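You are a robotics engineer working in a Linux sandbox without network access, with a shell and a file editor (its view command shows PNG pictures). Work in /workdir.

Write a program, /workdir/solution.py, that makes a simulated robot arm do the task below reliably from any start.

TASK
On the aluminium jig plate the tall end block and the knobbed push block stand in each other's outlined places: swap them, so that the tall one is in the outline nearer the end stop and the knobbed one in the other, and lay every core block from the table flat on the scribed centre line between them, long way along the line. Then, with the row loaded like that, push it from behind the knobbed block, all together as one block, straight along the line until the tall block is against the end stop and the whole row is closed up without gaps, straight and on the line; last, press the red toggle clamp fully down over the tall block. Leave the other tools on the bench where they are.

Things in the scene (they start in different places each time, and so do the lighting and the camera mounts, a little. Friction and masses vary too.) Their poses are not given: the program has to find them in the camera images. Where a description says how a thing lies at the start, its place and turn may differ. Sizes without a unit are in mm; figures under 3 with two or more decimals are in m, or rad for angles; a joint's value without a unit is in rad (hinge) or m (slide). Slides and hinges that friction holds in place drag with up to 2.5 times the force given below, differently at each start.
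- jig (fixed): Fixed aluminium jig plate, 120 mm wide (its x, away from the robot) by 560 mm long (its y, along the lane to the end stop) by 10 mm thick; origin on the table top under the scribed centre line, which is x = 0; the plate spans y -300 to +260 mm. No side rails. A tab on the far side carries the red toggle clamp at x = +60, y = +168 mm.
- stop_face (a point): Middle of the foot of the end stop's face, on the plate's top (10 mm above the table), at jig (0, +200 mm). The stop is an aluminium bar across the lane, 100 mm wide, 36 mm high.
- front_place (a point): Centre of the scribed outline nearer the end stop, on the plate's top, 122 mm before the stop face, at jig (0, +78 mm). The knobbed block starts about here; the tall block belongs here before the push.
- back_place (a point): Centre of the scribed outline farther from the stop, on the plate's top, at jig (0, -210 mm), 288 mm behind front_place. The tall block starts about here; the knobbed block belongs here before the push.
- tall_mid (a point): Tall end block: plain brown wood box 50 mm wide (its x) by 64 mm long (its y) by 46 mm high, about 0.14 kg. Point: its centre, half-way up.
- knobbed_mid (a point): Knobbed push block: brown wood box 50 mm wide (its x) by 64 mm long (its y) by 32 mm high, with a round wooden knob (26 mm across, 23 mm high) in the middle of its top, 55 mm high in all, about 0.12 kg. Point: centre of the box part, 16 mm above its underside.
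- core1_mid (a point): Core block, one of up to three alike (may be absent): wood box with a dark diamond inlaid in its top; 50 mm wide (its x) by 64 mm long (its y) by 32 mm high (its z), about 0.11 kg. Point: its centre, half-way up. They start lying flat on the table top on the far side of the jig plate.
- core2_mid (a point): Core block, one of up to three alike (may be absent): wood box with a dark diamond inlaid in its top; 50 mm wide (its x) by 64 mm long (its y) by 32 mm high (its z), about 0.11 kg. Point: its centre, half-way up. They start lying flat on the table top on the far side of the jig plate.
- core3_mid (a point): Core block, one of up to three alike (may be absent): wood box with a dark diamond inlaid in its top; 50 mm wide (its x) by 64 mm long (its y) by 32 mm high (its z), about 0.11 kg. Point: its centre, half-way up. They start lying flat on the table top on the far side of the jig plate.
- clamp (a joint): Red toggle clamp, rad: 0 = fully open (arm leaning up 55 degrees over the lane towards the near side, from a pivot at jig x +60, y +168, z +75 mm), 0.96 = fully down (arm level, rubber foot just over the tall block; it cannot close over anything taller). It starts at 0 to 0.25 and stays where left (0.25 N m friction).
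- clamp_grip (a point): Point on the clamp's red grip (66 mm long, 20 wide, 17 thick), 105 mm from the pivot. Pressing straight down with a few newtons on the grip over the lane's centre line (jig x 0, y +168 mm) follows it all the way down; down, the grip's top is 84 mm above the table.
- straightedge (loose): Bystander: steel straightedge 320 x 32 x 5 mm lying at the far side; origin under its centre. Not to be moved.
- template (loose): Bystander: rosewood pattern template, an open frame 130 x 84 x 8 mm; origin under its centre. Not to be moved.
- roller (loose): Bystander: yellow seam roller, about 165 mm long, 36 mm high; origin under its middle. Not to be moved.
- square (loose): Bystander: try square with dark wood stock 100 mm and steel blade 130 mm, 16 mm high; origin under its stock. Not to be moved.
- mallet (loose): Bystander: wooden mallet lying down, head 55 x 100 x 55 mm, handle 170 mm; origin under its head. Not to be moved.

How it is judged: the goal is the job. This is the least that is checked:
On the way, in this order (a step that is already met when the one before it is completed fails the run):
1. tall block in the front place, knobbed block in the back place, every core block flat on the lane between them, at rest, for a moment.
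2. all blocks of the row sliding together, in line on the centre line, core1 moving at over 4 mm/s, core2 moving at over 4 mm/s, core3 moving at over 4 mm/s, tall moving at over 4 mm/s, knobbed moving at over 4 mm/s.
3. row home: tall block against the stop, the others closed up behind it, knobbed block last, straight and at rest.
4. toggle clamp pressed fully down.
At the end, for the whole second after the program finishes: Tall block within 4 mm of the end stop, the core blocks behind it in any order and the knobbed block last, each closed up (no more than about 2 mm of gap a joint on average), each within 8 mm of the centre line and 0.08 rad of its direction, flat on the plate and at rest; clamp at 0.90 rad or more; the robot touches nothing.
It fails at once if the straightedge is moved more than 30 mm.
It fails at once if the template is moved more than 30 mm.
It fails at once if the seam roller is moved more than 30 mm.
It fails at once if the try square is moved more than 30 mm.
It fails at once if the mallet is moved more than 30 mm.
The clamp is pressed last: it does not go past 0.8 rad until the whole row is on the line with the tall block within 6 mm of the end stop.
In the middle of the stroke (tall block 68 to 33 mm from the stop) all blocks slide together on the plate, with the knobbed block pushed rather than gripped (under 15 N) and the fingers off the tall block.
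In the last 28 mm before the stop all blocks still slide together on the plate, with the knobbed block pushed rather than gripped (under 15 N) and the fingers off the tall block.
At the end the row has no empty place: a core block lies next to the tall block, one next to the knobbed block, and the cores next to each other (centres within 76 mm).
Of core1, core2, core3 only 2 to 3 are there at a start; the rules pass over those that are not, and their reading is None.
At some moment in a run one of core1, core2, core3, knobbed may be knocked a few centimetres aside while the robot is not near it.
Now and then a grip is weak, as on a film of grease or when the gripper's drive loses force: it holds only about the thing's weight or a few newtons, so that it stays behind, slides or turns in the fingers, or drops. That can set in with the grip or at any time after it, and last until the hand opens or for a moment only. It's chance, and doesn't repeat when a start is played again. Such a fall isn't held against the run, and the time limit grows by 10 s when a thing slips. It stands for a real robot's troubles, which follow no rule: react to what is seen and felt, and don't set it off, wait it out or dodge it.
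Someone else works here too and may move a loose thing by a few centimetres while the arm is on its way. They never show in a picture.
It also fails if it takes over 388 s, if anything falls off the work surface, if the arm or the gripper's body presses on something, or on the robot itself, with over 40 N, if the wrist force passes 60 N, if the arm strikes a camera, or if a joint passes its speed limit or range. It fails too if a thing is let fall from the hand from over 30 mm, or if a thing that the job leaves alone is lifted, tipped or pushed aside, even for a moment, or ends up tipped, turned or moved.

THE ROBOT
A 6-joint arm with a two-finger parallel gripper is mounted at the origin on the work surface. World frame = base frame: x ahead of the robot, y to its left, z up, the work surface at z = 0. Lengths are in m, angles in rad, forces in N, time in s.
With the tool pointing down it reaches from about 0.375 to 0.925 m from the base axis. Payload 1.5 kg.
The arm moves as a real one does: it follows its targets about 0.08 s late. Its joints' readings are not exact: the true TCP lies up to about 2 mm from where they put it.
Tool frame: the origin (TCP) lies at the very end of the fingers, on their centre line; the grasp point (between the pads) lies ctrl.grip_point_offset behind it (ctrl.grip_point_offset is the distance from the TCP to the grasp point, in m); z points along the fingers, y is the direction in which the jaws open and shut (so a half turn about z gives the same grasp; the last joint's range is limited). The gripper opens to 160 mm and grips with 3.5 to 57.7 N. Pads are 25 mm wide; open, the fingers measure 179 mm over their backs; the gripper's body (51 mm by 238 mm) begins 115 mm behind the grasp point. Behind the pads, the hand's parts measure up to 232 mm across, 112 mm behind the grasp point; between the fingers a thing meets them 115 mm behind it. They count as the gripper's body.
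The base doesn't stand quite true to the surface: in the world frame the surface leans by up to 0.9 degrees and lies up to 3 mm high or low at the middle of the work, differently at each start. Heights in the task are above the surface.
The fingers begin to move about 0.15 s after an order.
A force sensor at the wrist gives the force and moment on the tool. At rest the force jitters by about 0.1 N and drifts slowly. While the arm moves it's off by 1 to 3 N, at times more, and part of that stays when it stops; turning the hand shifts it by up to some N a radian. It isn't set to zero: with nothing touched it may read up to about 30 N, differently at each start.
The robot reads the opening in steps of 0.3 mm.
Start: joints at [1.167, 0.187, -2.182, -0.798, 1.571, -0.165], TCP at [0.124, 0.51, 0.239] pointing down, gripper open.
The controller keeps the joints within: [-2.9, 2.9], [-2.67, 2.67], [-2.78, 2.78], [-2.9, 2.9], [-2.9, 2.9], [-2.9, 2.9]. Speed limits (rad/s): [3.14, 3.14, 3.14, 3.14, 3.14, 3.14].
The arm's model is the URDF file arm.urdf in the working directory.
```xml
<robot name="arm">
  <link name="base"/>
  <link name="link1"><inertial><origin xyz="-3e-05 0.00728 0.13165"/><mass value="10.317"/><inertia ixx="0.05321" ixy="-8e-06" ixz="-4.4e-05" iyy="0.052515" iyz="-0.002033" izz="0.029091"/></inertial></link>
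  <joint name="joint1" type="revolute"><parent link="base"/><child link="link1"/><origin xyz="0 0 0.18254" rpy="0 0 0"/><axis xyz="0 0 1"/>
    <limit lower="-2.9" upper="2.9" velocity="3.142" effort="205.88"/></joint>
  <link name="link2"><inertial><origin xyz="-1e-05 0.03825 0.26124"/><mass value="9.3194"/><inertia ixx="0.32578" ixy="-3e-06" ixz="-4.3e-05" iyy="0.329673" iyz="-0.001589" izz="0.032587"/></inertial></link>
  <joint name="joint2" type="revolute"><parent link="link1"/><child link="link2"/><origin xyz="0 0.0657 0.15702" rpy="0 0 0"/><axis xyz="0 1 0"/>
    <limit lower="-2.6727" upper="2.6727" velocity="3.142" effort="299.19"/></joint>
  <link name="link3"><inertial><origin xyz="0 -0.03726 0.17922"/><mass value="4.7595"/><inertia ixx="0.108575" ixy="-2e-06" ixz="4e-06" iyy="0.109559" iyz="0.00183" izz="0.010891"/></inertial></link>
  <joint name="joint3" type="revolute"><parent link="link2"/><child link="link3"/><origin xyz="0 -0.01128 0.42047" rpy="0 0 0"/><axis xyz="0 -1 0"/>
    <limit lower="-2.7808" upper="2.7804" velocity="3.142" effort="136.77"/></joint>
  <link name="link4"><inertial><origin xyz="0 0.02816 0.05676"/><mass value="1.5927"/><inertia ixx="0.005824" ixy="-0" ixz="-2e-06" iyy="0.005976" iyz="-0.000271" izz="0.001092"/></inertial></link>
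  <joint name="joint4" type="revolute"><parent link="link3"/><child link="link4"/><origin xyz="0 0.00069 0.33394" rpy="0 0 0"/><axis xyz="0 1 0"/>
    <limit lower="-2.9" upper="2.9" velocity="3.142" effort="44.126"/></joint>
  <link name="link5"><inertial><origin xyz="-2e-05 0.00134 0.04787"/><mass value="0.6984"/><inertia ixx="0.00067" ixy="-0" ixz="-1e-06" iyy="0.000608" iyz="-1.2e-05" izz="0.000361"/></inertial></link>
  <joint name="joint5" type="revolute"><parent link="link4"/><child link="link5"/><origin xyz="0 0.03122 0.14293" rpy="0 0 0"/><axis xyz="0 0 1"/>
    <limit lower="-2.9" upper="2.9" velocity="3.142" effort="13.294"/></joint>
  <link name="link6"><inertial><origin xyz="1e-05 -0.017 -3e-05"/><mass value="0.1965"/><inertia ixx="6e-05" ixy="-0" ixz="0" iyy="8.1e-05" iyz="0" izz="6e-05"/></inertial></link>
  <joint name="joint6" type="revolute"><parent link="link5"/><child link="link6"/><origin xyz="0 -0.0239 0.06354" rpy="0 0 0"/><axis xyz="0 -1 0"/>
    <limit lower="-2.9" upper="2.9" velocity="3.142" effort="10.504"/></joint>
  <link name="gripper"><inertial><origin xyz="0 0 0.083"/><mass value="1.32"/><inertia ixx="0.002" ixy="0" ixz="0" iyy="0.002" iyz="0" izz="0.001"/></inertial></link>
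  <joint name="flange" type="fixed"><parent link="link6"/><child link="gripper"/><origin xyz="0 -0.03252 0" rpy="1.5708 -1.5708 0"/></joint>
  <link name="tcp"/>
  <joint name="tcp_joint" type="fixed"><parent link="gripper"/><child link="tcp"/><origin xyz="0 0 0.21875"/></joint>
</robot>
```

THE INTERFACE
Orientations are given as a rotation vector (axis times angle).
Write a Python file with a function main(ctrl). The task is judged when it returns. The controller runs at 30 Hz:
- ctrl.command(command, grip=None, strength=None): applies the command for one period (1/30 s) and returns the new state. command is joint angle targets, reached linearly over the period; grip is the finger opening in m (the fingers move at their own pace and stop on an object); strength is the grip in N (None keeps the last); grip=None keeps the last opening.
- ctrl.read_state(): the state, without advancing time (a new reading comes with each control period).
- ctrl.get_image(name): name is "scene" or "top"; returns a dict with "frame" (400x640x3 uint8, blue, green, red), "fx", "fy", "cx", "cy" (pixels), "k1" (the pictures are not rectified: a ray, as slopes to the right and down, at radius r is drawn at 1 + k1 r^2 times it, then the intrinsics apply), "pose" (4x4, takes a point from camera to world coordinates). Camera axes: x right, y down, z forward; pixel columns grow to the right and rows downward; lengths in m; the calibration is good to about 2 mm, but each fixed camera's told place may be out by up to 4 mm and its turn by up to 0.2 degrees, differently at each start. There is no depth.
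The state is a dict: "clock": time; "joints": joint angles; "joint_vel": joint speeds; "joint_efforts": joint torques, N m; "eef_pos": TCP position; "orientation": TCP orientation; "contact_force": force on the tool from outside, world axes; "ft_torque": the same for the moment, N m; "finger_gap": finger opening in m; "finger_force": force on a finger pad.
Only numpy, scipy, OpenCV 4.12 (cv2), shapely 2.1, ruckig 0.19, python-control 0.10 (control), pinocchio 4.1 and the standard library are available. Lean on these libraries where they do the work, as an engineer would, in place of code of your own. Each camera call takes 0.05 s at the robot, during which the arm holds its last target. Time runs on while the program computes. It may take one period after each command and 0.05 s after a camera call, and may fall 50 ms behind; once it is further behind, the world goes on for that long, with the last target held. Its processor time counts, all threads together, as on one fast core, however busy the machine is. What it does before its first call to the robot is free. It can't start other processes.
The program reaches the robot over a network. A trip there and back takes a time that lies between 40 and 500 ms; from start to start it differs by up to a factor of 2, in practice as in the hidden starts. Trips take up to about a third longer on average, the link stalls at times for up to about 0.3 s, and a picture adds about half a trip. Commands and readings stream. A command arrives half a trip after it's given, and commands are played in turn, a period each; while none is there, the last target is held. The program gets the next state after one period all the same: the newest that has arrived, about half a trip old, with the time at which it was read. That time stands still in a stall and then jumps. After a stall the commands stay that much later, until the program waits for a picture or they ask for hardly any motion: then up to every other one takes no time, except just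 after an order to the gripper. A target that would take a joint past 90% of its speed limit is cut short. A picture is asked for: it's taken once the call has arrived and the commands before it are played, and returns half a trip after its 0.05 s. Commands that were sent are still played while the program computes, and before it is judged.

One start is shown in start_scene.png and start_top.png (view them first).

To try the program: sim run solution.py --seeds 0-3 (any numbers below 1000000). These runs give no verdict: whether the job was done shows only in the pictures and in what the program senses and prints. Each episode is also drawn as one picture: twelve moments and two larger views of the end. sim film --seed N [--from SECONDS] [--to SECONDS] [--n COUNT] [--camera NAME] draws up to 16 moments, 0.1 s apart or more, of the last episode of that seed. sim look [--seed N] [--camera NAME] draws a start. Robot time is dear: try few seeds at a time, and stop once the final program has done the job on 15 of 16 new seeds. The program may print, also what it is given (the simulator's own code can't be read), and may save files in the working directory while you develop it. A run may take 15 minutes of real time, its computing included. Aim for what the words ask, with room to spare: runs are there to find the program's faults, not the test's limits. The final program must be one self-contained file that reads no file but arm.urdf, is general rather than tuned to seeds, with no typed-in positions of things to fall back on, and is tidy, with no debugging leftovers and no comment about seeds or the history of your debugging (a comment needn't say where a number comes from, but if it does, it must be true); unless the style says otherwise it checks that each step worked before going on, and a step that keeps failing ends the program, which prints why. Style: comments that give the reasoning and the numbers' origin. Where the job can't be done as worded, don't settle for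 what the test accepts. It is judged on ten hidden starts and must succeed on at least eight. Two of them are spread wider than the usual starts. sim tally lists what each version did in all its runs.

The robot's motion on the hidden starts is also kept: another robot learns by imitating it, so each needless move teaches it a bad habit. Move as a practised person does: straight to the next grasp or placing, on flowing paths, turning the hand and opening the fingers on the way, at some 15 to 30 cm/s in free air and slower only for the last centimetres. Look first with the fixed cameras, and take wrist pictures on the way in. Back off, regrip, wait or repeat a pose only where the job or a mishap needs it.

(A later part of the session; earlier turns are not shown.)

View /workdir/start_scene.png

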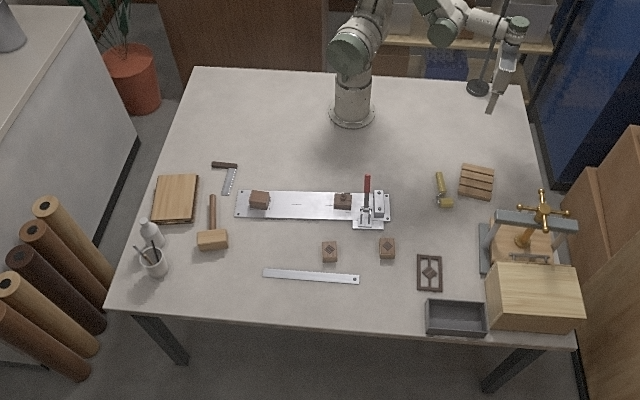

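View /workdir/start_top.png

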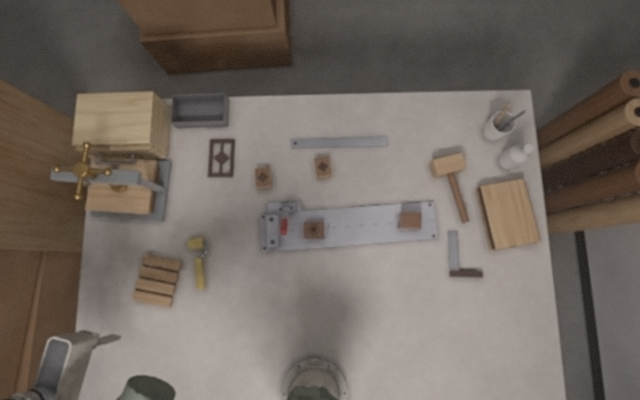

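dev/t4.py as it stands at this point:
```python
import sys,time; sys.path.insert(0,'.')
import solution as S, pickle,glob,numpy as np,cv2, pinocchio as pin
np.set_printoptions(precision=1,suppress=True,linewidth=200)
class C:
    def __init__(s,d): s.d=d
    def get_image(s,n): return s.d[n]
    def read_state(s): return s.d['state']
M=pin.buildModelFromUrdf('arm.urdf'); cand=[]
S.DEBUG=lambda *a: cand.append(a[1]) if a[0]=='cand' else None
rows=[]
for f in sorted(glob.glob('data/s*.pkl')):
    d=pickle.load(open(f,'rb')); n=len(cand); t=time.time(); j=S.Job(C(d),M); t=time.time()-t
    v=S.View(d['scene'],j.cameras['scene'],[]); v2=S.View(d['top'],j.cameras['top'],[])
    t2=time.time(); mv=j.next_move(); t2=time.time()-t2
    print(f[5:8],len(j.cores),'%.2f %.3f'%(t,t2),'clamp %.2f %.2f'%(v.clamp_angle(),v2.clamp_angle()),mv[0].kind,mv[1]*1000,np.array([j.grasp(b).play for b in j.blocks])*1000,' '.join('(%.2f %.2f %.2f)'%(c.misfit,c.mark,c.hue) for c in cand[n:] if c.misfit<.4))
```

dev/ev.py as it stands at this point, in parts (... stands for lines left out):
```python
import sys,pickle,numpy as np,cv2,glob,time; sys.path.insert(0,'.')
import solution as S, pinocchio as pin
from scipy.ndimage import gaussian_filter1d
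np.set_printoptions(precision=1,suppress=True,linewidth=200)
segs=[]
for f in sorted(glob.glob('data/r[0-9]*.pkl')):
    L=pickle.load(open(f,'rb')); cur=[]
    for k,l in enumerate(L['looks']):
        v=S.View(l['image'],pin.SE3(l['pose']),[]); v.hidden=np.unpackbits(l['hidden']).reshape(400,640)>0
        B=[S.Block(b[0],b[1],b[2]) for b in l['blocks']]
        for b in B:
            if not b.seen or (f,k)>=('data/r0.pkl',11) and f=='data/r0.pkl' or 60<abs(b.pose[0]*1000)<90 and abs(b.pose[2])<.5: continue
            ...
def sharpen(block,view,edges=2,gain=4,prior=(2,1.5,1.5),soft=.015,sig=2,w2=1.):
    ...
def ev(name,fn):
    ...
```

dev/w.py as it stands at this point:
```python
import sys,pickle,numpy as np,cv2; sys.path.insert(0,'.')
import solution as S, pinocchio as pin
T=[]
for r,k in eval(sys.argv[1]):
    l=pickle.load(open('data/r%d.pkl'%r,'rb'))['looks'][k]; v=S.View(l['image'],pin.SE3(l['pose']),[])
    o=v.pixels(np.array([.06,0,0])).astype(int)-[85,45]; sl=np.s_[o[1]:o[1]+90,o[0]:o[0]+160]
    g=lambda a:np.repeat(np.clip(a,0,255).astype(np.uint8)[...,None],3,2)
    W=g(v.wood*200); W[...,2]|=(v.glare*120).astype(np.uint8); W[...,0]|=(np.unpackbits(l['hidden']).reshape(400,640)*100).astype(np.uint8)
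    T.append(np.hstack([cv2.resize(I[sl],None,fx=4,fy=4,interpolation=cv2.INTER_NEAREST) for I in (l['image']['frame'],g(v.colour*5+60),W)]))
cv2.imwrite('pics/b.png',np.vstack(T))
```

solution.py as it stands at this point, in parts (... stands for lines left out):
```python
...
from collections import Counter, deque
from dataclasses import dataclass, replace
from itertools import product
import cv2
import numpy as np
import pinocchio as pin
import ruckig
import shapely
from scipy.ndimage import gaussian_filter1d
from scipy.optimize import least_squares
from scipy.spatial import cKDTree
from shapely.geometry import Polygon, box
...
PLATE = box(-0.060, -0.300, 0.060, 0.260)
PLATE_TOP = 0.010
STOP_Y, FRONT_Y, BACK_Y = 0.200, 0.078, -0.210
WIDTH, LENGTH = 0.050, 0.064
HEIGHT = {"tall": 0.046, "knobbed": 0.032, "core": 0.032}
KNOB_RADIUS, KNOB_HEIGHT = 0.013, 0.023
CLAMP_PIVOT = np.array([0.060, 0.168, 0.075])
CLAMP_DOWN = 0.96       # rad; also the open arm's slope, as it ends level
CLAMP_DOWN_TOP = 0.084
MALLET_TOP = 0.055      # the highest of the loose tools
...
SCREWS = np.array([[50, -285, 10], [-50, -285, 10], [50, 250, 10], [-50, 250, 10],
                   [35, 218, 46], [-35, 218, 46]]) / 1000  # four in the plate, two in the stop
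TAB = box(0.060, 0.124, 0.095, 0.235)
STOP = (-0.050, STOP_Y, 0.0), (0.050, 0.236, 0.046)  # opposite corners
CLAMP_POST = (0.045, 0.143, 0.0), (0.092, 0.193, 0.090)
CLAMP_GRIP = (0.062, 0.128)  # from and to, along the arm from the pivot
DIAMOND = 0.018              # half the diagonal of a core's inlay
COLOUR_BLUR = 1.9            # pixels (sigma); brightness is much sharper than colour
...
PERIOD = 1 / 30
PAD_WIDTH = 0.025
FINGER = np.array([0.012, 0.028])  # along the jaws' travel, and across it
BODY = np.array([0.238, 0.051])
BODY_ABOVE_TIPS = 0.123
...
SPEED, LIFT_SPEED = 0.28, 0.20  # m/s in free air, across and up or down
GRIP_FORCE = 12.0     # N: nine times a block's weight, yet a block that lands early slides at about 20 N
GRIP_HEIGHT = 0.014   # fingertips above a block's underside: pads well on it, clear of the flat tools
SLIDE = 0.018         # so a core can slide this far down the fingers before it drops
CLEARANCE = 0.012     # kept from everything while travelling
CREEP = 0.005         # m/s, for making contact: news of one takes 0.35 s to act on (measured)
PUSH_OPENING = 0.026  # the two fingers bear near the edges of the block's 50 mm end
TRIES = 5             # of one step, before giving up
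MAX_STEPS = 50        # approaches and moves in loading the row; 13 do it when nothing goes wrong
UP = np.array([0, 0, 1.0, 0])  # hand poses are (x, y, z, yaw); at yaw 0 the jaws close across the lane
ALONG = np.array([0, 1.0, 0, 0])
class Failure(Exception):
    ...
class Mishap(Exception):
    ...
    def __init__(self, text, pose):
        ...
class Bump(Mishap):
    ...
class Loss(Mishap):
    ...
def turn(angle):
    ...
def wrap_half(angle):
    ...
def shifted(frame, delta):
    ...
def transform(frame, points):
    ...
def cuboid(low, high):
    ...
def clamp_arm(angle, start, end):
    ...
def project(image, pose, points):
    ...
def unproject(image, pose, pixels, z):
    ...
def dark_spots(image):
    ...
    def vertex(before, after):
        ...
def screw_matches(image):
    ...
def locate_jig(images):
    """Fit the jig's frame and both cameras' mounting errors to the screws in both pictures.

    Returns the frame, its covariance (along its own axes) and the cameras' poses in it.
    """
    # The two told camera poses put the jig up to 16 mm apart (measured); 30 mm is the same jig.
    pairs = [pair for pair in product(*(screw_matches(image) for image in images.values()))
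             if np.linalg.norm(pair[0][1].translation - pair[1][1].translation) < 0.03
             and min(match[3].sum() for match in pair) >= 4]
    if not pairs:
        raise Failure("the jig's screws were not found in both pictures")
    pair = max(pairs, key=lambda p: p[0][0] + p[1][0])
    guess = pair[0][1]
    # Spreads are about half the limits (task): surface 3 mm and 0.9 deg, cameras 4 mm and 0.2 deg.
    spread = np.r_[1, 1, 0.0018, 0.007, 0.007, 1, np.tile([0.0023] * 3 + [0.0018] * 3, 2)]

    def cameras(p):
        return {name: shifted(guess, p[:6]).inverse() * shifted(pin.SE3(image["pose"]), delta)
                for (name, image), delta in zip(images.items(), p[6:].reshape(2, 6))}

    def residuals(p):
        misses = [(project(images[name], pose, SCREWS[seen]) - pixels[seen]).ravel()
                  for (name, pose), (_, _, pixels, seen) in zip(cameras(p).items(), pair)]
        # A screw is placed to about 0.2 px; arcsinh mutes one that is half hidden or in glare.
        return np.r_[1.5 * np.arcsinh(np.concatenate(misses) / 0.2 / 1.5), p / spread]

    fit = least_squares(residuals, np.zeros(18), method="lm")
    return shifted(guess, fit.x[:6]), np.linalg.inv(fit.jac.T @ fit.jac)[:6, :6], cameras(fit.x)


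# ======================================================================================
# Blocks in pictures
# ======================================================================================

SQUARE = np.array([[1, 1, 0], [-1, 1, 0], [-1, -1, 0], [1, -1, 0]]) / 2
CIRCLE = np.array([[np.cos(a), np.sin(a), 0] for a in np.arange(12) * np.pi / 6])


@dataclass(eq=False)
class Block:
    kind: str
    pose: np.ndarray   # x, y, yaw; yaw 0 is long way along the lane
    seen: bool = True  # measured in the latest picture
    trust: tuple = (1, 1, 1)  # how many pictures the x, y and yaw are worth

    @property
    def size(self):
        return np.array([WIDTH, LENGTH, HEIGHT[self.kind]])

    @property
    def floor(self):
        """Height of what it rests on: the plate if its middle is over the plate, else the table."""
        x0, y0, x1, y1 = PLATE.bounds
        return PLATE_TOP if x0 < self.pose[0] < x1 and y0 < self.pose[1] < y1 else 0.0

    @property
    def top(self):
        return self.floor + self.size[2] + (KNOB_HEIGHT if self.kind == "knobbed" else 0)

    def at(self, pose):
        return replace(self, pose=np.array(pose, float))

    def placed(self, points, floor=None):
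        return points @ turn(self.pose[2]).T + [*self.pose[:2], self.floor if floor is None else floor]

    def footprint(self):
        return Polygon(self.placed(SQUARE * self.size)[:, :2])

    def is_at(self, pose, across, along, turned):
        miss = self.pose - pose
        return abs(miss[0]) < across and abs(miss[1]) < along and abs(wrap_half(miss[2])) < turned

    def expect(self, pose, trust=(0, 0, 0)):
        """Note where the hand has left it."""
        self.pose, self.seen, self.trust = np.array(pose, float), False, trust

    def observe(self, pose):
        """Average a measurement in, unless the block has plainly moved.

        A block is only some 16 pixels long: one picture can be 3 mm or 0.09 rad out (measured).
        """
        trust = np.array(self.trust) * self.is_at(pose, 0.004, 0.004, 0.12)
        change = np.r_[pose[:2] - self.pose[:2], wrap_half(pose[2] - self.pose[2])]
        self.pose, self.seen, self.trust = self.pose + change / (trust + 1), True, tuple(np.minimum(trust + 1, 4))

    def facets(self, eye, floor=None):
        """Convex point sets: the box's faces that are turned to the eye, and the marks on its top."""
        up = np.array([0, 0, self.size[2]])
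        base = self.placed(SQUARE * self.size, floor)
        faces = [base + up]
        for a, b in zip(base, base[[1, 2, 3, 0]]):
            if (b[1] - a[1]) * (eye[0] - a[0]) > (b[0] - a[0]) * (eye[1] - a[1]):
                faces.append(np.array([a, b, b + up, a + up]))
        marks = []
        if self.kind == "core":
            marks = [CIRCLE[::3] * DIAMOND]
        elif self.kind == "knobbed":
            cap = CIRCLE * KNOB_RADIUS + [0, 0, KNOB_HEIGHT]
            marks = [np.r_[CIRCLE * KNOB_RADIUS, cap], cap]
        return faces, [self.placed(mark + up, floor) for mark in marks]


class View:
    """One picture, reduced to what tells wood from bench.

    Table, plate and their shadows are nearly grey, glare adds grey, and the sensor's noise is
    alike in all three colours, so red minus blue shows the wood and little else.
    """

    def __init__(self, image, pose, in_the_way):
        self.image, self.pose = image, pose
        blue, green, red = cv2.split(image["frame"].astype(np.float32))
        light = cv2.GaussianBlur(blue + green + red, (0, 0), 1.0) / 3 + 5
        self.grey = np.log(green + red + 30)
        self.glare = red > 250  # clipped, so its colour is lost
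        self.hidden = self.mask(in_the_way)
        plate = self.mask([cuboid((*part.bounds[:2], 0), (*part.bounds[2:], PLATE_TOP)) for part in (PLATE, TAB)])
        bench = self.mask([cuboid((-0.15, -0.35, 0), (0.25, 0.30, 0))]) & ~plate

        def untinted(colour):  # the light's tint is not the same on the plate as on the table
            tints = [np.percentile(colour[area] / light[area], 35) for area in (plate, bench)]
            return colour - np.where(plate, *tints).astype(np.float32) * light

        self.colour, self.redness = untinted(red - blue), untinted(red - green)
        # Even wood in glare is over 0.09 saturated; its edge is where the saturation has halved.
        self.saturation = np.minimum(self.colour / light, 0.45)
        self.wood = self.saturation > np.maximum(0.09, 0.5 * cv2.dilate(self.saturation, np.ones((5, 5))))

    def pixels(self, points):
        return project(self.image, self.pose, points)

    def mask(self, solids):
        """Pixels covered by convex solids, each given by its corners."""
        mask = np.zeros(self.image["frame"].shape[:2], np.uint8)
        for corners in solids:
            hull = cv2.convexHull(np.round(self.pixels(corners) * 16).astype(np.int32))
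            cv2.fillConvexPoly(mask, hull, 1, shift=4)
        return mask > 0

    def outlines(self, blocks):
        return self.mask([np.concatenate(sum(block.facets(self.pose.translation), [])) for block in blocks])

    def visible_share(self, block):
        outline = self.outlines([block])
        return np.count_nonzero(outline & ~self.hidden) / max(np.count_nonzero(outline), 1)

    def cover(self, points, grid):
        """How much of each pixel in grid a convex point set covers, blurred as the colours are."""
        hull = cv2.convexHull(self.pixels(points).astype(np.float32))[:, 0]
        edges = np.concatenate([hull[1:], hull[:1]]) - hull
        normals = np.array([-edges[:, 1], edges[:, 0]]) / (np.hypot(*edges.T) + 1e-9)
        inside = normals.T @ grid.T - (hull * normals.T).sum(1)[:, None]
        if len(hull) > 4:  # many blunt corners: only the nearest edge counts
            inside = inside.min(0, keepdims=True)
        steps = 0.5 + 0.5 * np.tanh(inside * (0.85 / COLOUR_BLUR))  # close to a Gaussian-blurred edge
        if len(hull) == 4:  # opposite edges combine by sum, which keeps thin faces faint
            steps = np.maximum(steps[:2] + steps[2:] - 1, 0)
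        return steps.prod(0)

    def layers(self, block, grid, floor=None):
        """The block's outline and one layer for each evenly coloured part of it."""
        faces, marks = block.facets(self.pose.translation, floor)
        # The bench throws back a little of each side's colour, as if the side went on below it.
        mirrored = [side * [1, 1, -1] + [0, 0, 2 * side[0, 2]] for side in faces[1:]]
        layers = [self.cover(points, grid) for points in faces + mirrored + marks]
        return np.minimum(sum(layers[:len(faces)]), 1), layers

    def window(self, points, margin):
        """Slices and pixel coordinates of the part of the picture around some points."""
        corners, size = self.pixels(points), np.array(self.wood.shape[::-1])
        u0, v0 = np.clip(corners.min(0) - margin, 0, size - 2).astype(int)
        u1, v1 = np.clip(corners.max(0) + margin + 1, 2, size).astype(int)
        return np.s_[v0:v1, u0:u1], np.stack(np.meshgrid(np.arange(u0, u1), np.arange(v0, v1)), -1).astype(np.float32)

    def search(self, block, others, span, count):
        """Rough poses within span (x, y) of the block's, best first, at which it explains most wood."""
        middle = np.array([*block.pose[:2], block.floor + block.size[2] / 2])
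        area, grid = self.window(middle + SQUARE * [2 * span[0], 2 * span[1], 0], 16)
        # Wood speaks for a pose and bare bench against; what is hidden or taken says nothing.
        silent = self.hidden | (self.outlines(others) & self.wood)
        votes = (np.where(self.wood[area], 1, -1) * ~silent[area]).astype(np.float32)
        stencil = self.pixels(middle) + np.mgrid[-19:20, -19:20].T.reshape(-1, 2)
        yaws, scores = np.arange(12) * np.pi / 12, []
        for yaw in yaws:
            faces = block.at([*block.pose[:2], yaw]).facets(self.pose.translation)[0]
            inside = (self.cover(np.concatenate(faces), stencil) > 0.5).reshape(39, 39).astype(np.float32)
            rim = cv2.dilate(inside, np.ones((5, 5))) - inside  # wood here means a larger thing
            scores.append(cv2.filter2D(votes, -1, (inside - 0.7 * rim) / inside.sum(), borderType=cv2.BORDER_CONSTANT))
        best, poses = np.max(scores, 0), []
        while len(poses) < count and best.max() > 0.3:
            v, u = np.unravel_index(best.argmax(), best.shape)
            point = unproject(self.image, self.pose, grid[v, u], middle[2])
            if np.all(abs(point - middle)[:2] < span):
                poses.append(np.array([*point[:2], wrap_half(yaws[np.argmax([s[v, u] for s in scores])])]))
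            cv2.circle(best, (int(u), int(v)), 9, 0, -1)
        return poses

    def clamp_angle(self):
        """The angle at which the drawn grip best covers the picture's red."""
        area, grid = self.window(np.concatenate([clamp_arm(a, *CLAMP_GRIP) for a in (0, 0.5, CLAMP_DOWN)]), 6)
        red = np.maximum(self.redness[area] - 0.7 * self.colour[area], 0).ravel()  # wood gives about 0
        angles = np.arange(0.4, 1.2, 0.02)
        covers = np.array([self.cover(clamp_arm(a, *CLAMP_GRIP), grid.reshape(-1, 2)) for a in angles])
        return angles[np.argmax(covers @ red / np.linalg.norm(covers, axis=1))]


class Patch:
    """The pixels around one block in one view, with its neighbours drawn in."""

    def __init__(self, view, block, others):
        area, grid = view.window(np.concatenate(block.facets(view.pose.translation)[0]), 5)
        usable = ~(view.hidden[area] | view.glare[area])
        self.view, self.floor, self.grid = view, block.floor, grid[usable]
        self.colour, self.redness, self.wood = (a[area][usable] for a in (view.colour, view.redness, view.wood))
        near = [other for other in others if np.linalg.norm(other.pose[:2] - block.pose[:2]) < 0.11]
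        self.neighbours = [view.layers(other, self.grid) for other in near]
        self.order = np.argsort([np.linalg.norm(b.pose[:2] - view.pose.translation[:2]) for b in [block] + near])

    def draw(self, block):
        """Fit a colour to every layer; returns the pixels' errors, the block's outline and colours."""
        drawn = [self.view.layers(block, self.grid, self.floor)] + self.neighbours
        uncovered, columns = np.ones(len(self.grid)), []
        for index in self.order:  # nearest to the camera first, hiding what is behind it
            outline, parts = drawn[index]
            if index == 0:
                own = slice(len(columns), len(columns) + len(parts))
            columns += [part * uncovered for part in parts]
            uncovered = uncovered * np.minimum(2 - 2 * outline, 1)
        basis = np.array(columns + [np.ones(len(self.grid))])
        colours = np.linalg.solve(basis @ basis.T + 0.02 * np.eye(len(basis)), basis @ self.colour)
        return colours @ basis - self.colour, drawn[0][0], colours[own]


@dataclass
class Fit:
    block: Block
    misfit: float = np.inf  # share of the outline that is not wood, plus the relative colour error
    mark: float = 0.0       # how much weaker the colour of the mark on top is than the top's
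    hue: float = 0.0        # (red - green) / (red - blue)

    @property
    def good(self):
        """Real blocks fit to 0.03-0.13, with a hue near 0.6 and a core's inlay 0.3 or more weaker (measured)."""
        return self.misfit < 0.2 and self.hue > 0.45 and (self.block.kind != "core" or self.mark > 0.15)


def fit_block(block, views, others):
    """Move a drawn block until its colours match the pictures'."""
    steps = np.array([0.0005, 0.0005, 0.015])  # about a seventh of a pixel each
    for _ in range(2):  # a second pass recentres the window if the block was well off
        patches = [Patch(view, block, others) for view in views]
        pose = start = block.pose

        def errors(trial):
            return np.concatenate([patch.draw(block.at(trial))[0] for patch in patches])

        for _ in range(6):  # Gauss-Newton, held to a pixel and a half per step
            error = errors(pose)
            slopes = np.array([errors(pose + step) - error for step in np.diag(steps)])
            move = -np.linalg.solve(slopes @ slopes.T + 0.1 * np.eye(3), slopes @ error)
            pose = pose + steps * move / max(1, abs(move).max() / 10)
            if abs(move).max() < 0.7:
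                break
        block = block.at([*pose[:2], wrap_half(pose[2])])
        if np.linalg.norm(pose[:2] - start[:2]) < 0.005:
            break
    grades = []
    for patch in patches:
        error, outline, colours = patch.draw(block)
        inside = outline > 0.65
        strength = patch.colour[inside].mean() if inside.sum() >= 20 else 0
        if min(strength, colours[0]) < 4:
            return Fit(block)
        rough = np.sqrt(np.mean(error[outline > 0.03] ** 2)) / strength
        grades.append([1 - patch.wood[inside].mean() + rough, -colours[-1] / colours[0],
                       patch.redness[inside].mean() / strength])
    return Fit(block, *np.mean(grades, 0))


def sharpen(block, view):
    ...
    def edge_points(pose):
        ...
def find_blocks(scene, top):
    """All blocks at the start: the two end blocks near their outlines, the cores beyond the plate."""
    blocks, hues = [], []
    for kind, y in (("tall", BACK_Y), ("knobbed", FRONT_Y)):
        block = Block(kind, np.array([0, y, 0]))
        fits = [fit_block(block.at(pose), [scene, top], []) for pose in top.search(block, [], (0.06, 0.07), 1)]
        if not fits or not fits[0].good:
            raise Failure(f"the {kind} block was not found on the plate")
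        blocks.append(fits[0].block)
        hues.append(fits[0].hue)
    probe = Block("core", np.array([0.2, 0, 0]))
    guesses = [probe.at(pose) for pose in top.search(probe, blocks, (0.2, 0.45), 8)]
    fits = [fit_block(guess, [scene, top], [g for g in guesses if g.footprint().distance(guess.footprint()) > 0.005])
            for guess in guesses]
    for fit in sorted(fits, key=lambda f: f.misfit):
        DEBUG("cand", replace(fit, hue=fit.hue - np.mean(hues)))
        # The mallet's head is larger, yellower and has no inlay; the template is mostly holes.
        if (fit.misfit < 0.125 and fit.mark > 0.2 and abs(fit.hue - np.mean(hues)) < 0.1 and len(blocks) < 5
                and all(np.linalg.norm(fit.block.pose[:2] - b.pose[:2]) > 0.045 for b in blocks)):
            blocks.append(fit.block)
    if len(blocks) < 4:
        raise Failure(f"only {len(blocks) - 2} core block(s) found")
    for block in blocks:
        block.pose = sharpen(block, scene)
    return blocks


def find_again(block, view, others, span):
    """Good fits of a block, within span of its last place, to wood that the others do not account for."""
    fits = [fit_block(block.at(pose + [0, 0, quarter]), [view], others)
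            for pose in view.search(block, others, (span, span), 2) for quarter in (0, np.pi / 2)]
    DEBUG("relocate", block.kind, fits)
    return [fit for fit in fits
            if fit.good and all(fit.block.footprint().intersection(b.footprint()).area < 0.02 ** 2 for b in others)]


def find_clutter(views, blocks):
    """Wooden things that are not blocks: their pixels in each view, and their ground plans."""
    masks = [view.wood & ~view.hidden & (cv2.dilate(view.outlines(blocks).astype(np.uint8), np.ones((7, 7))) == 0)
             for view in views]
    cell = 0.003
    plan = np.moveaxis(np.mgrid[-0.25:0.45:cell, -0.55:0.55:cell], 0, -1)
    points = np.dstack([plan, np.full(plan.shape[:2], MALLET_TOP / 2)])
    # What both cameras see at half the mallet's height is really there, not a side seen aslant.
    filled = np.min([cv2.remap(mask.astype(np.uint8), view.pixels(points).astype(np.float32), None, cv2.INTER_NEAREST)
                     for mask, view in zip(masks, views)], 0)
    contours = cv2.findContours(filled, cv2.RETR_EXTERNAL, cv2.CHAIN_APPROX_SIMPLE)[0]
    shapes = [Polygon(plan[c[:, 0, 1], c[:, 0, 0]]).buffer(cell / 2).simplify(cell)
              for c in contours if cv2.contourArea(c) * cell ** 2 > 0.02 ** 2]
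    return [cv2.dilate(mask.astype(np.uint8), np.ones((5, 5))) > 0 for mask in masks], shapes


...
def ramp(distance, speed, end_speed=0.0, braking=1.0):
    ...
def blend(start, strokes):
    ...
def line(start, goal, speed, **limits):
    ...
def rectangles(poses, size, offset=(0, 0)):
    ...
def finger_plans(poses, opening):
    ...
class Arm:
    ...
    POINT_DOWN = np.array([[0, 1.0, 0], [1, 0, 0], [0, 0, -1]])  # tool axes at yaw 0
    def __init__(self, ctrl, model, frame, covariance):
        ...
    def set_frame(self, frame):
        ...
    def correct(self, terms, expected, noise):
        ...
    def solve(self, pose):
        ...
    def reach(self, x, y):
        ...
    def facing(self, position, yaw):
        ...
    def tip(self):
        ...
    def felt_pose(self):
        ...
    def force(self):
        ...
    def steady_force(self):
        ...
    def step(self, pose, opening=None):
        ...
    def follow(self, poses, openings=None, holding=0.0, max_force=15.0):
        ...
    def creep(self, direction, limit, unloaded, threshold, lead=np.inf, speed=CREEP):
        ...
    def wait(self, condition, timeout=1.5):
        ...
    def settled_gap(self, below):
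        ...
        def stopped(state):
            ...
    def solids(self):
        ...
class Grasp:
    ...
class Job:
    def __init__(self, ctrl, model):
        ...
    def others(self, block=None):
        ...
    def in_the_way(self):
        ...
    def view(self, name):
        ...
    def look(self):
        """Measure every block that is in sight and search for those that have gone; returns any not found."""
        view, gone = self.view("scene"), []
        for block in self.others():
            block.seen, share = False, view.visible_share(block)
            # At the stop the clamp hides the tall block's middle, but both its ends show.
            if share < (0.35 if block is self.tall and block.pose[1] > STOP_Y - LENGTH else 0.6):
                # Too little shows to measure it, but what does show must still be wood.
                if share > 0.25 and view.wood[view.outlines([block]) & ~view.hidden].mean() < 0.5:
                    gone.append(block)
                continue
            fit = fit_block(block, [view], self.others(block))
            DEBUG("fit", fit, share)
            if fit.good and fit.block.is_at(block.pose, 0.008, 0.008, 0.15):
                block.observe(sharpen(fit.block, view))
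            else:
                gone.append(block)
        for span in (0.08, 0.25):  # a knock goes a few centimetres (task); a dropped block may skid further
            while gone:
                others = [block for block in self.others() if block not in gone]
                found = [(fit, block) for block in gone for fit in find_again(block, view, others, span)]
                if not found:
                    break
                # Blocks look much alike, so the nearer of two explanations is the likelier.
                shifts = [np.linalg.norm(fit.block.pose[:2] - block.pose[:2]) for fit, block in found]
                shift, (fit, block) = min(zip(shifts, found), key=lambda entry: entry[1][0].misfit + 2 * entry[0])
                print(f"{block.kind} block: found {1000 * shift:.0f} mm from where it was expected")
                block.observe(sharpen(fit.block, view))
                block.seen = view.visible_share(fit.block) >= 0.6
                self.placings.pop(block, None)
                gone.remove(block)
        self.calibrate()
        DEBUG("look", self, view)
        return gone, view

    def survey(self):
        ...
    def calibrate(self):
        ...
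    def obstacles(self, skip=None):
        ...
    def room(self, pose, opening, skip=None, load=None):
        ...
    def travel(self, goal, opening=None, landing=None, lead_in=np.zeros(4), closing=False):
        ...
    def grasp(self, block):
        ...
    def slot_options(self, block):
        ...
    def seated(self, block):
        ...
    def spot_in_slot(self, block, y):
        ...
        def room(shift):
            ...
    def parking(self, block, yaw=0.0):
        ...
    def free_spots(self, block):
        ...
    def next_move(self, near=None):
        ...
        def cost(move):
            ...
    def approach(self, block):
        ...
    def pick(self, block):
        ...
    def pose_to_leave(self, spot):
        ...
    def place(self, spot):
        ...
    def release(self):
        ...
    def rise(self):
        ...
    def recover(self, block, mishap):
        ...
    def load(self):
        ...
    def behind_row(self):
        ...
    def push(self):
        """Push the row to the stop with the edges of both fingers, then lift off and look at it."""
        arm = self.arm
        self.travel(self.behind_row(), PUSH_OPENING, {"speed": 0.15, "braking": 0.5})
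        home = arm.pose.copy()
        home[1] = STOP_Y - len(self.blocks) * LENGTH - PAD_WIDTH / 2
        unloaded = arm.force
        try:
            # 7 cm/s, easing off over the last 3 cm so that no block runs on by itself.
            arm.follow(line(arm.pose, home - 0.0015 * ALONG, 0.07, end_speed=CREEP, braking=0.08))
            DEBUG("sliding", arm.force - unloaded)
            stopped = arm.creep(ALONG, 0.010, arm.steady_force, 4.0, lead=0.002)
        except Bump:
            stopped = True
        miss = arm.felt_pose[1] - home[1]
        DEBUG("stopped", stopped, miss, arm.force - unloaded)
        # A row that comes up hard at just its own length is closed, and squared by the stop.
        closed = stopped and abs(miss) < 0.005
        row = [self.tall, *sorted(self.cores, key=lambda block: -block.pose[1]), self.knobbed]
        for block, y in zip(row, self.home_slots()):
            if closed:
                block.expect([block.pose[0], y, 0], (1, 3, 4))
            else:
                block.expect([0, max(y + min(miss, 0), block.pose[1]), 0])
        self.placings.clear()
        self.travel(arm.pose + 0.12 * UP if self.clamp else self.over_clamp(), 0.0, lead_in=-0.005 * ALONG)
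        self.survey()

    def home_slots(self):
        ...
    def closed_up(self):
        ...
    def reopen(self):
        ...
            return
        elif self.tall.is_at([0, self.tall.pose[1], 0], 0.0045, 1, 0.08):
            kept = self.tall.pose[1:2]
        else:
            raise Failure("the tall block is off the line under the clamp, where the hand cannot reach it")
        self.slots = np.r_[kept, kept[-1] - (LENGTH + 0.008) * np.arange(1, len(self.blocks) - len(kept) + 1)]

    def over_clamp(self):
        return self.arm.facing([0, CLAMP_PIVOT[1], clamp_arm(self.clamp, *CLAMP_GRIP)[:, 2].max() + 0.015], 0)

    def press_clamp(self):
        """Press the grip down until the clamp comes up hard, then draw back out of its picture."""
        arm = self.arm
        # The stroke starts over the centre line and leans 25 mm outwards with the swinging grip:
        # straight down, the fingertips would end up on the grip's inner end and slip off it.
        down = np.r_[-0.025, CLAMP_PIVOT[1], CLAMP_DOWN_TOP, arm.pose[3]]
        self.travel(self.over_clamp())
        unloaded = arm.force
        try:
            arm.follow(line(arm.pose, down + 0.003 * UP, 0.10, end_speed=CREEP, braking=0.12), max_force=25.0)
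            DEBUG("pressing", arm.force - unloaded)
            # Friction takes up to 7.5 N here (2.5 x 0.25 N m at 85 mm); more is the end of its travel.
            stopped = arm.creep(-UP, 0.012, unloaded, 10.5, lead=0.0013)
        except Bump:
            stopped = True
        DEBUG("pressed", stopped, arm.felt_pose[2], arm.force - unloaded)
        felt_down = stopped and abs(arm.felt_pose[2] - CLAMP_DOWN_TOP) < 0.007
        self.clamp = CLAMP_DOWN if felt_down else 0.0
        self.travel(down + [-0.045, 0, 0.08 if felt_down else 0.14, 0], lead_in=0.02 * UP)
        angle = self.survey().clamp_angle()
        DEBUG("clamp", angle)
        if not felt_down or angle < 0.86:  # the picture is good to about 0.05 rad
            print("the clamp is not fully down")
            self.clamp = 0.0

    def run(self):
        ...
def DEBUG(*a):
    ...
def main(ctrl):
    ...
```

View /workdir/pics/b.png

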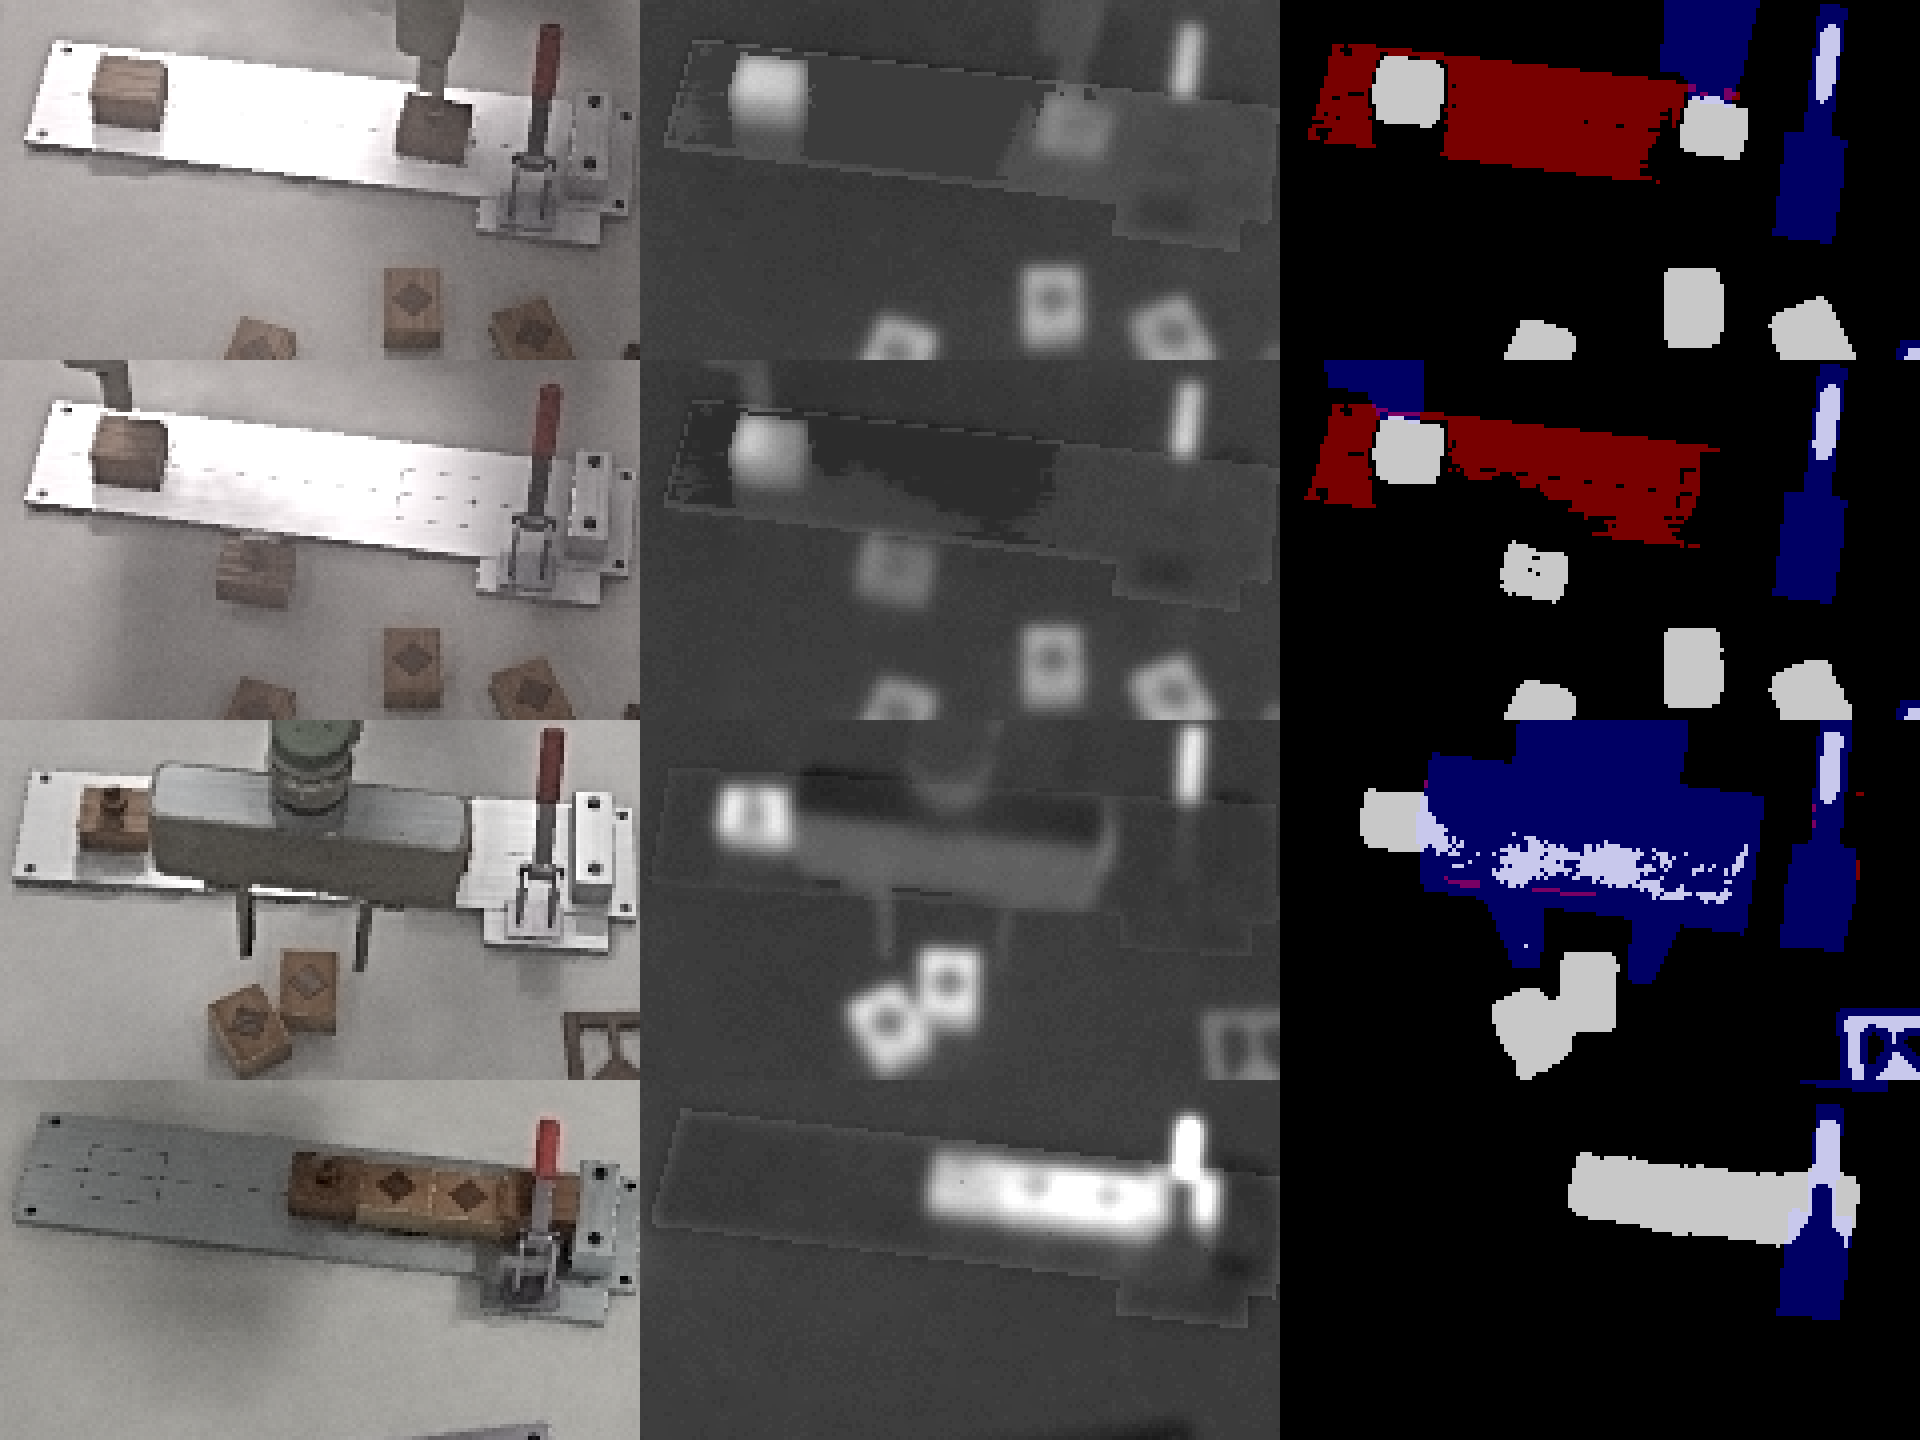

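```bash
cd /workdir; python - <<'E'
exec(open('dev/ed.py').read())
rep('''            tints = [np.percentile(colour[area] / light[area], 35) for area in (plate, bench)]
            return colour - np.where(plate, *tints).astype(np.float32) * light
''','''            tints = [np.percentile(colour[area] / light[area], 40) for area in (plate & clear, bench & clear)]
            return (colour - np.where(plate, *tints).astype(np.float32) * light) * ~self.glare
''')
rep('''0.30, 0))]) & ~plate
''','''0.30, 0))]) & ~plate
        clear = ~(self.glare | self.hidden)
''')
between("        # Even wood in glare","    def pixels(",'''        # Wood in glare is as little as 0.1 saturated (measured); its edge is where that has halved.
        saturation = np.minimum(self.colour / light, 0.45)
        self.wood = saturation > np.maximum(0.055, 0.5 * cv2.dilate(saturation, np.ones((5, 5))))

''')
rep("        usable = ~(view.hidden[area] | view.glare[area])\n","        usable = ~view.hidden[area]\n")
rep("        self.colour, self.redness, self.wood = (a[area][usable] for a in (view.colour, view.redness, view.wood))\n","        self.colour, self.redness, self.wood, self.glare = (\n            layer[area][usable] for layer in (view.colour, view.redness, view.wood, view.glare))\n")
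between("        basis = np.array(columns","@dataclass\nclass Fit",'''        basis = np.array(columns + [np.ones(len(self.grid))]) * ~self.glare
        colours = np.linalg.solve(basis @ basis.T + 0.02 * np.eye(len(basis)), basis @ self.colour)
        # Glare has no colour to match, but it is the plate's: the block must not reach into it.
        overreach = self.glare * np.maximum(2 * drawn[0][0] - 1, 0) * colours[own][0]
        return colours @ basis - self.colour + overreach, drawn[0][0], colours[own]


''')
between("    @property\n    def good(self)","def fit_block",'''    def within(self, misfit):
        """Blocks have a hue near 0.6 and a core's inlay is 0.3 or more weaker than its top (measured)."""
        return self.misfit < misfit and self.hue > 0.45 and (self.block.kind != "core" or self.mark > 0.15)


''')
rep("fit.good and fit.block.is_at","fit.within(0.2) and fit.block.is_at")
rep("not fits[0].good","not fits[0].within(0.3)")
between("def find_again(","def find_clutter",'''def find_again(gone, view, others, span):
    """New fits for blocks that have left their places by up to span, from wood no other block accounts for."""
    fits = {}
    while len(fits) < len(gone):
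        known = others + [fit.block for fit in fits.values()]
        options = [(block, fit_block(block.at(pose + [0, 0, quarter]), [view], known))
                   for block in gone if block not in fits
                   for pose in view.search(block, known, (span, span), 2) for quarter in (0, np.pi / 2)]
        DEBUG("relocate", len(gone), [fit for _, fit in options])
        # Be lenient for now: a neighbour that is still to be found spoils the fit.
        options = [(block, fit) for block, fit in options if fit.within(0.5)
                   and all(fit.block.footprint().intersection(b.footprint()).area < 0.02 ** 2 for b in known)]
        if not options:
            break
        # Blocks look much alike, so the nearer of two explanations is the likelier.
        block, fit = min(options, key=lambda o: o[1].misfit + 2 * np.linalg.norm((o[1].block.pose - o[0].pose)[:2]))
        fits[block] = fit
    if len(fits) > 1:
        for block, fit in fits.items():
            known = others + [f.block for f in fits.values() if f is not fit]
            fits[block] = min((fit_block(fit.block.at(fit.block.pose + [0, 0, quarter]), [view], known)
                               for quarter in (0, np.pi / 2)), key=lambda f: f.misfit)
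    return {block: fit for block, fit in fits.items() if fit.within(0.3)}


''')
between("            while gone:\n","        self.calibrate()",'''            for block, fit in find_again(gone, view, [b for b in self.others() if b not in gone], span).items():
                if not fit.block.is_at(block.pose, 0.008, 0.008, 0.15):
                    print(f"{block.kind} block: found {1000 * np.linalg.norm((fit.block.pose - block.pose)[:2]):.0f} mm "
                          "from where it was expected")
                    self.placings.pop(block, None)
                block.observe(sharpen(fit.block, view))
                block.seen = view.visible_share(fit.block) >= 0.6
                gone.remove(block)
''')
between("    def over_clamp(self)","        except Bump:\n            stopped = True\n        DEBUG(\"pressed\"",'''    def on_clamp_arc(self, slope):
        """The hand on a circle of 88 mm about the pivot, which keeps the fingertips mid-way along the grip."""
        return self.arm.facing(CLAMP_PIVOT + 0.088 * np.array([-np.cos(slope), 0, np.sin(slope)]), 0)

    def over_clamp(self):
        """About 14 mm short of the grip when the clamp is fully open."""
        return self.on_clamp_arc(CLAMP_DOWN + 0.3)

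    def press_clamp(self):
        """Press the grip down until the clamp comes up hard, then draw back out of its picture.

        The hand swings with the grip. Going straight down over the centre line, closed fingers
        start near the grip's tip and end on its inner end, where they can slip off.
        """
        arm = self.arm
        self.travel(self.over_clamp())
        slopes = CLAMP_DOWN + 0.3, np.arcsin((CLAMP_DOWN_TOP + 0.003 - CLAMP_PIVOT[2]) / 0.088)
        progress = ramp(0.088 * (slopes[0] - slopes[1]), 0.09, end_speed=CREEP, braking=0.12)
        unloaded = arm.force
        try:
            arm.follow(np.array([self.on_clamp_arc(slope) for slope in np.interp(progress, (0, 1), slopes)]))
            DEBUG("pressing", arm.force - unloaded)
            # Friction takes up to 7.1 N here (2.5 x 0.25 N m at 88 mm); more is the end of its travel.
            stopped = arm.creep(-UP, 0.012, unloaded, 10.0, lead=0.0013)
''')
rep("self.travel(down + [-0.045, 0, 0.08 if felt_down else 0.14, 0], lead_in=0.02 * UP)","self.travel(arm.facing([-0.07, CLAMP_PIVOT[1], 0.165 if felt_down else 0.22], 0), lead_in=0.02 * UP)")
save()
E
cat > dev/rl.py <<'E'
# replay all logged looks: misfit statistics of seen blocks
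import sys,pickle,numpy as np,glob; sys.path.insert(0,'.')
import solution as S, pinocchio as pin
np.set_printoptions(precision=1,suppress=True,linewidth=200)
def V(l):
    v=S.View(l['image'],pin.SE3(l['pose']),[]); v.hidden=np.unpackbits(l['hidden']).reshape(400,640)>0
    return v,[S.Block(*b[:3]) for b in l['blocks']]
if __name__=='__main__':
  for f in sorted(glob.glob('data/r[0-9]*.pkl')):
    out=[]
    for k,l in enumerate(pickle.load(open(f,'rb'))['looks']):
        v,B=V(l)
        for b in B:
            if b.seen or f=='data/r4.pkl' and v.visible_share(b)>.6:
                fit=S.fit_block(b,[v],[x for x in B if x is not b]); out.append((round(float(fit.misfit),2),k,b.kind[0],round(float(fit.hue),2),round(float(fit.mark),2)))
    print(f,np.median([o[0] for o in out]),sorted(out)[-3:],'hue',min(o[3] for o in out),'mark',min(o[4] for o in out if o[2]=='c'))
  for r,k,idx in((6,-2,[2,3]),(4,1,[1])):
    v,B=V(pickle.load(open('data/r%d.pkl'%r,'rb'))['looks'][k]); g=[B[i] for i in idx]
    for b,f in S.find_again(g,v,[b for b in B if b not in g],.08).items(): print(b.pose*1000,f.block.pose*1000,f.misfit)
E
OMP_NUM_THREADS=1 python dev/rl.py; OMP_NUM_THREADS=1 python dev/t4.py | cut -c1-16,85-150
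python - <<'E'
import sys,pickle,numpy as np; sys.path.insert(0,'.'); sys.path.insert(0,'dev')
import solution as S
from rl import V
for r in (5,7,8):
    v,B=V(pickle.load(open('data/r%d.pkl'%r,'rb'))['looks'][-1])
    area,grid=v.window(S.clamp_arm(.96,.03,.15),8); red=np.maximum(v.redness[area]-.7*v.colour[area],0).ravel()
    o=[(c@red/np.linalg.norm(c),a,b) for a in np.arange(.04,.075,.001) for b in np.arange(.11,.14,.001) for c in [v.cover(S.clamp_arm(.96,a,b),grid.reshape(-1,2))]]
    print(max(o))
E
```

```text
data/r0.pkl 0.055 [(0.1, 2, 'k', 0.67, -0.04), (0.11, 5, 'k', 0.63, 0.02), (0.11, 6, 'k', 0.64, 0.05)] hue 0.6 mark 0.55
data/r1.pkl 0.06 [(0.11, 8, 't', 0.68, 0.04), (0.12, 1, 'k', 0.68, -0.25), (0.15, 10, 't', 0.69, 0.04)] hue 0.61 mark 0.62
data/r2.pkl 0.06 [(0.09, 9, 't', 0.57, -0.05), (0.1, 8, 'k', 0.59, 0.2), (0.15, 10, 't', 0.58, -0.08)] hue 0.55 mark 0.5
data/r3.pkl 0.04 [(0.09, 1, 'c', 0.61, 0.45), (0.09, 2, 'c', 0.61, 0.45), (0.12, 4, 'c', 0.61, 0.43)] hue 0.56 mark 0.33
data/r4.pkl 0.07 [(0.2, 3, 't', 0.62, -0.18), (inf, 3, 'k', 0.0, 0.0), (inf, 4, 'k', 0.0, 0.0)] hue 0.0 mark 0.61
data/r5.pkl 0.06 [(0.1, 3, 'k', 0.62, 0.05), (0.1, 8, 'k', 0.61, 0.17), (0.14, 10, 't', 0.65, -0.01)] hue 0.55 mark 0.43
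data/r6.pkl 0.05 [(0.1, 0, 'k', 0.62, -0.02), (0.1, 4, 'k', 0.6, -0.41), (0.12, 1, 'k', 0.62, 0.09)] hue 0.59 mark 0.7
data/r7.pkl 0.05 [(0.09, 12, 't', 0.62, -0.17), (0.1, 2, 't', 0.63, -0.05), (0.1, 13, 't', 0.64, -0.22)] hue 0.57 mark 0.41
data/r8.pkl 0.05 [(0.1, 12, 'k', 0.65, -0.09), (0.11, 9, 'k', 0.65, -0.36), (0.13, 12, 't', 0.65, -0.2)] hue 0.62 mark 0.38
[ 163.   -29.7 1488.8] [  161.3   -25.9 -1558.7] 0.03501409880638092
[ 191.8 -119.8 -981.8] [  204.4   -74.2 -1041. ] 0.05384828835153271
[  3.2  76.7 -63.9] [  7.3  76.2 -62. ] 0.17552606290660744
s00 2 0.51 0.010 0.47 0.03) (0.05 0.49 0.03) (0.19 0.33 -0.05) (0.20 0.32 -0.05) (
s01 2 0.41 0.0070.06 0.53 -0.05) (0.06 0.52 -0.05) (0.17 -0.35 -0.21) (0.28 0.17 -
s02 2 0.41 0.00746 -0.01) (0.05 0.46 0.00) (0.19 0.40 -0.12) (0.19 0.40 -0.12) (0.
s03 3 0.38 0.0094 0.38 0.03) (0.05 0.35 0.03) (0.08 0.35 0.03) (0.23 0.24 -0.10) (
s04 3 0.41 0.0084 0.49 0.01) (0.05 0.46 -0.00) (0.06 0.46 0.01) (0.19 0.33 -0.13) 
s05 2 0.44 0.007 0.39 -0.01) (0.06 0.37 -0.02) (0.19 0.35 -0.15) (0.21 0.33 -0.15)
s06 2 0.39 0.0110.05 0.57 0.01) (0.06 0.56 0.00) (0.19 0.32 -0.09) (0.19 0.31 -0.0
s07 2 0.41 0.013 0.33 0.02) (0.05 0.30 0.01) (0.17 0.37 -0.10) (0.17 0.37 -0.10) (
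s08 2 0.37 0.00737 0.03) (0.05 0.38 0.03) (0.05 0.39 0.01) (0.18 0.33 -0.05)
s09 3 0.37 0.009 (0.05 0.38 0.05) (0.05 0.33 0.05) (0.06 0.36 0.05) (0.19 0.37 -0.
s10 3 0.37 0.0074 0.59 0.04) (0.05 0.57 0.04) (0.06 0.56 0.01) (0.18 0.39 -0.12) (
s11 2 0.38 0.010 0.54 0.01) (0.05 0.57 0.01) (0.18 -0.10 -0.07) (0.19 0.40 -0.08) 
s12 3 0.38 0.0094 0.50 0.00) (0.04 0.48 0.01) (0.05 0.50 0.02) (0.21 0.38 -0.08) (
s13 2 0.38 0.00738 -0.03) (0.05 0.37 -0.03) (0.20 0.36 -0.18)
s14 2 0.43 0.01257 0.00) (0.05 0.50 0.00) (0.20 0.35 -0.11) (0.20 0.37 -0.11) (0.2
s15 2 0.38 0.009 0.40 0.01) (0.06 0.43 0.02) (0.18 0.36 -0.15) (0.19 0.35 -0.15) (
s16 2 0.44 0.00737 0.01) (0.05 0.38 0.02) (0.19 0.25 -0.11) (0.21 0.38 -0.12) (0.2
s17 2 0.37 0.007 0.35 -0.02) (0.06 0.34 -0.02)
s18 2 0.38 0.01056 0.05) (0.06 0.58 0.05) (0.19 0.36 -0.14) (0.20 0.36 -0.14) (0.2
s19 2 0.40 0.007 0.49 -0.02) (0.05 0.48 -0.02) (0.22 0.39 -0.13)
s20 3 0.42 0.0084 0.54 0.01) (0.04 0.53 0.01) (0.05 0.49 0.02) (0.20 0.42 -0.13) (
s21 3 0.39 0.0090.04 0.45 0.05) (0.05 0.44 0.05) (0.07 0.47 0.05) (0.38 0.43 -0.24
s22 3 0.40 0.007 (0.05 0.50 -0.00) (0.06 0.49 0.02) (0.07 0.45 0.02) (0.16 0.33 -0
s23 2 0.41 0.0080.05 0.45 0.03) (0.05 0.48 0.04) (0.16 0.33 -0.15) (0.17 0.33 -0.1
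(np.float32(167.36891), np.float64(0.07100000000000004), np.float64(0.11900000000000001))
(np.float32(132.77962), np.float64(0.07400000000000004), np.float64(0.117))
(np.float32(132.42084), np.float64(0.07300000000000004), np.float64(0.11800000000000001))
```

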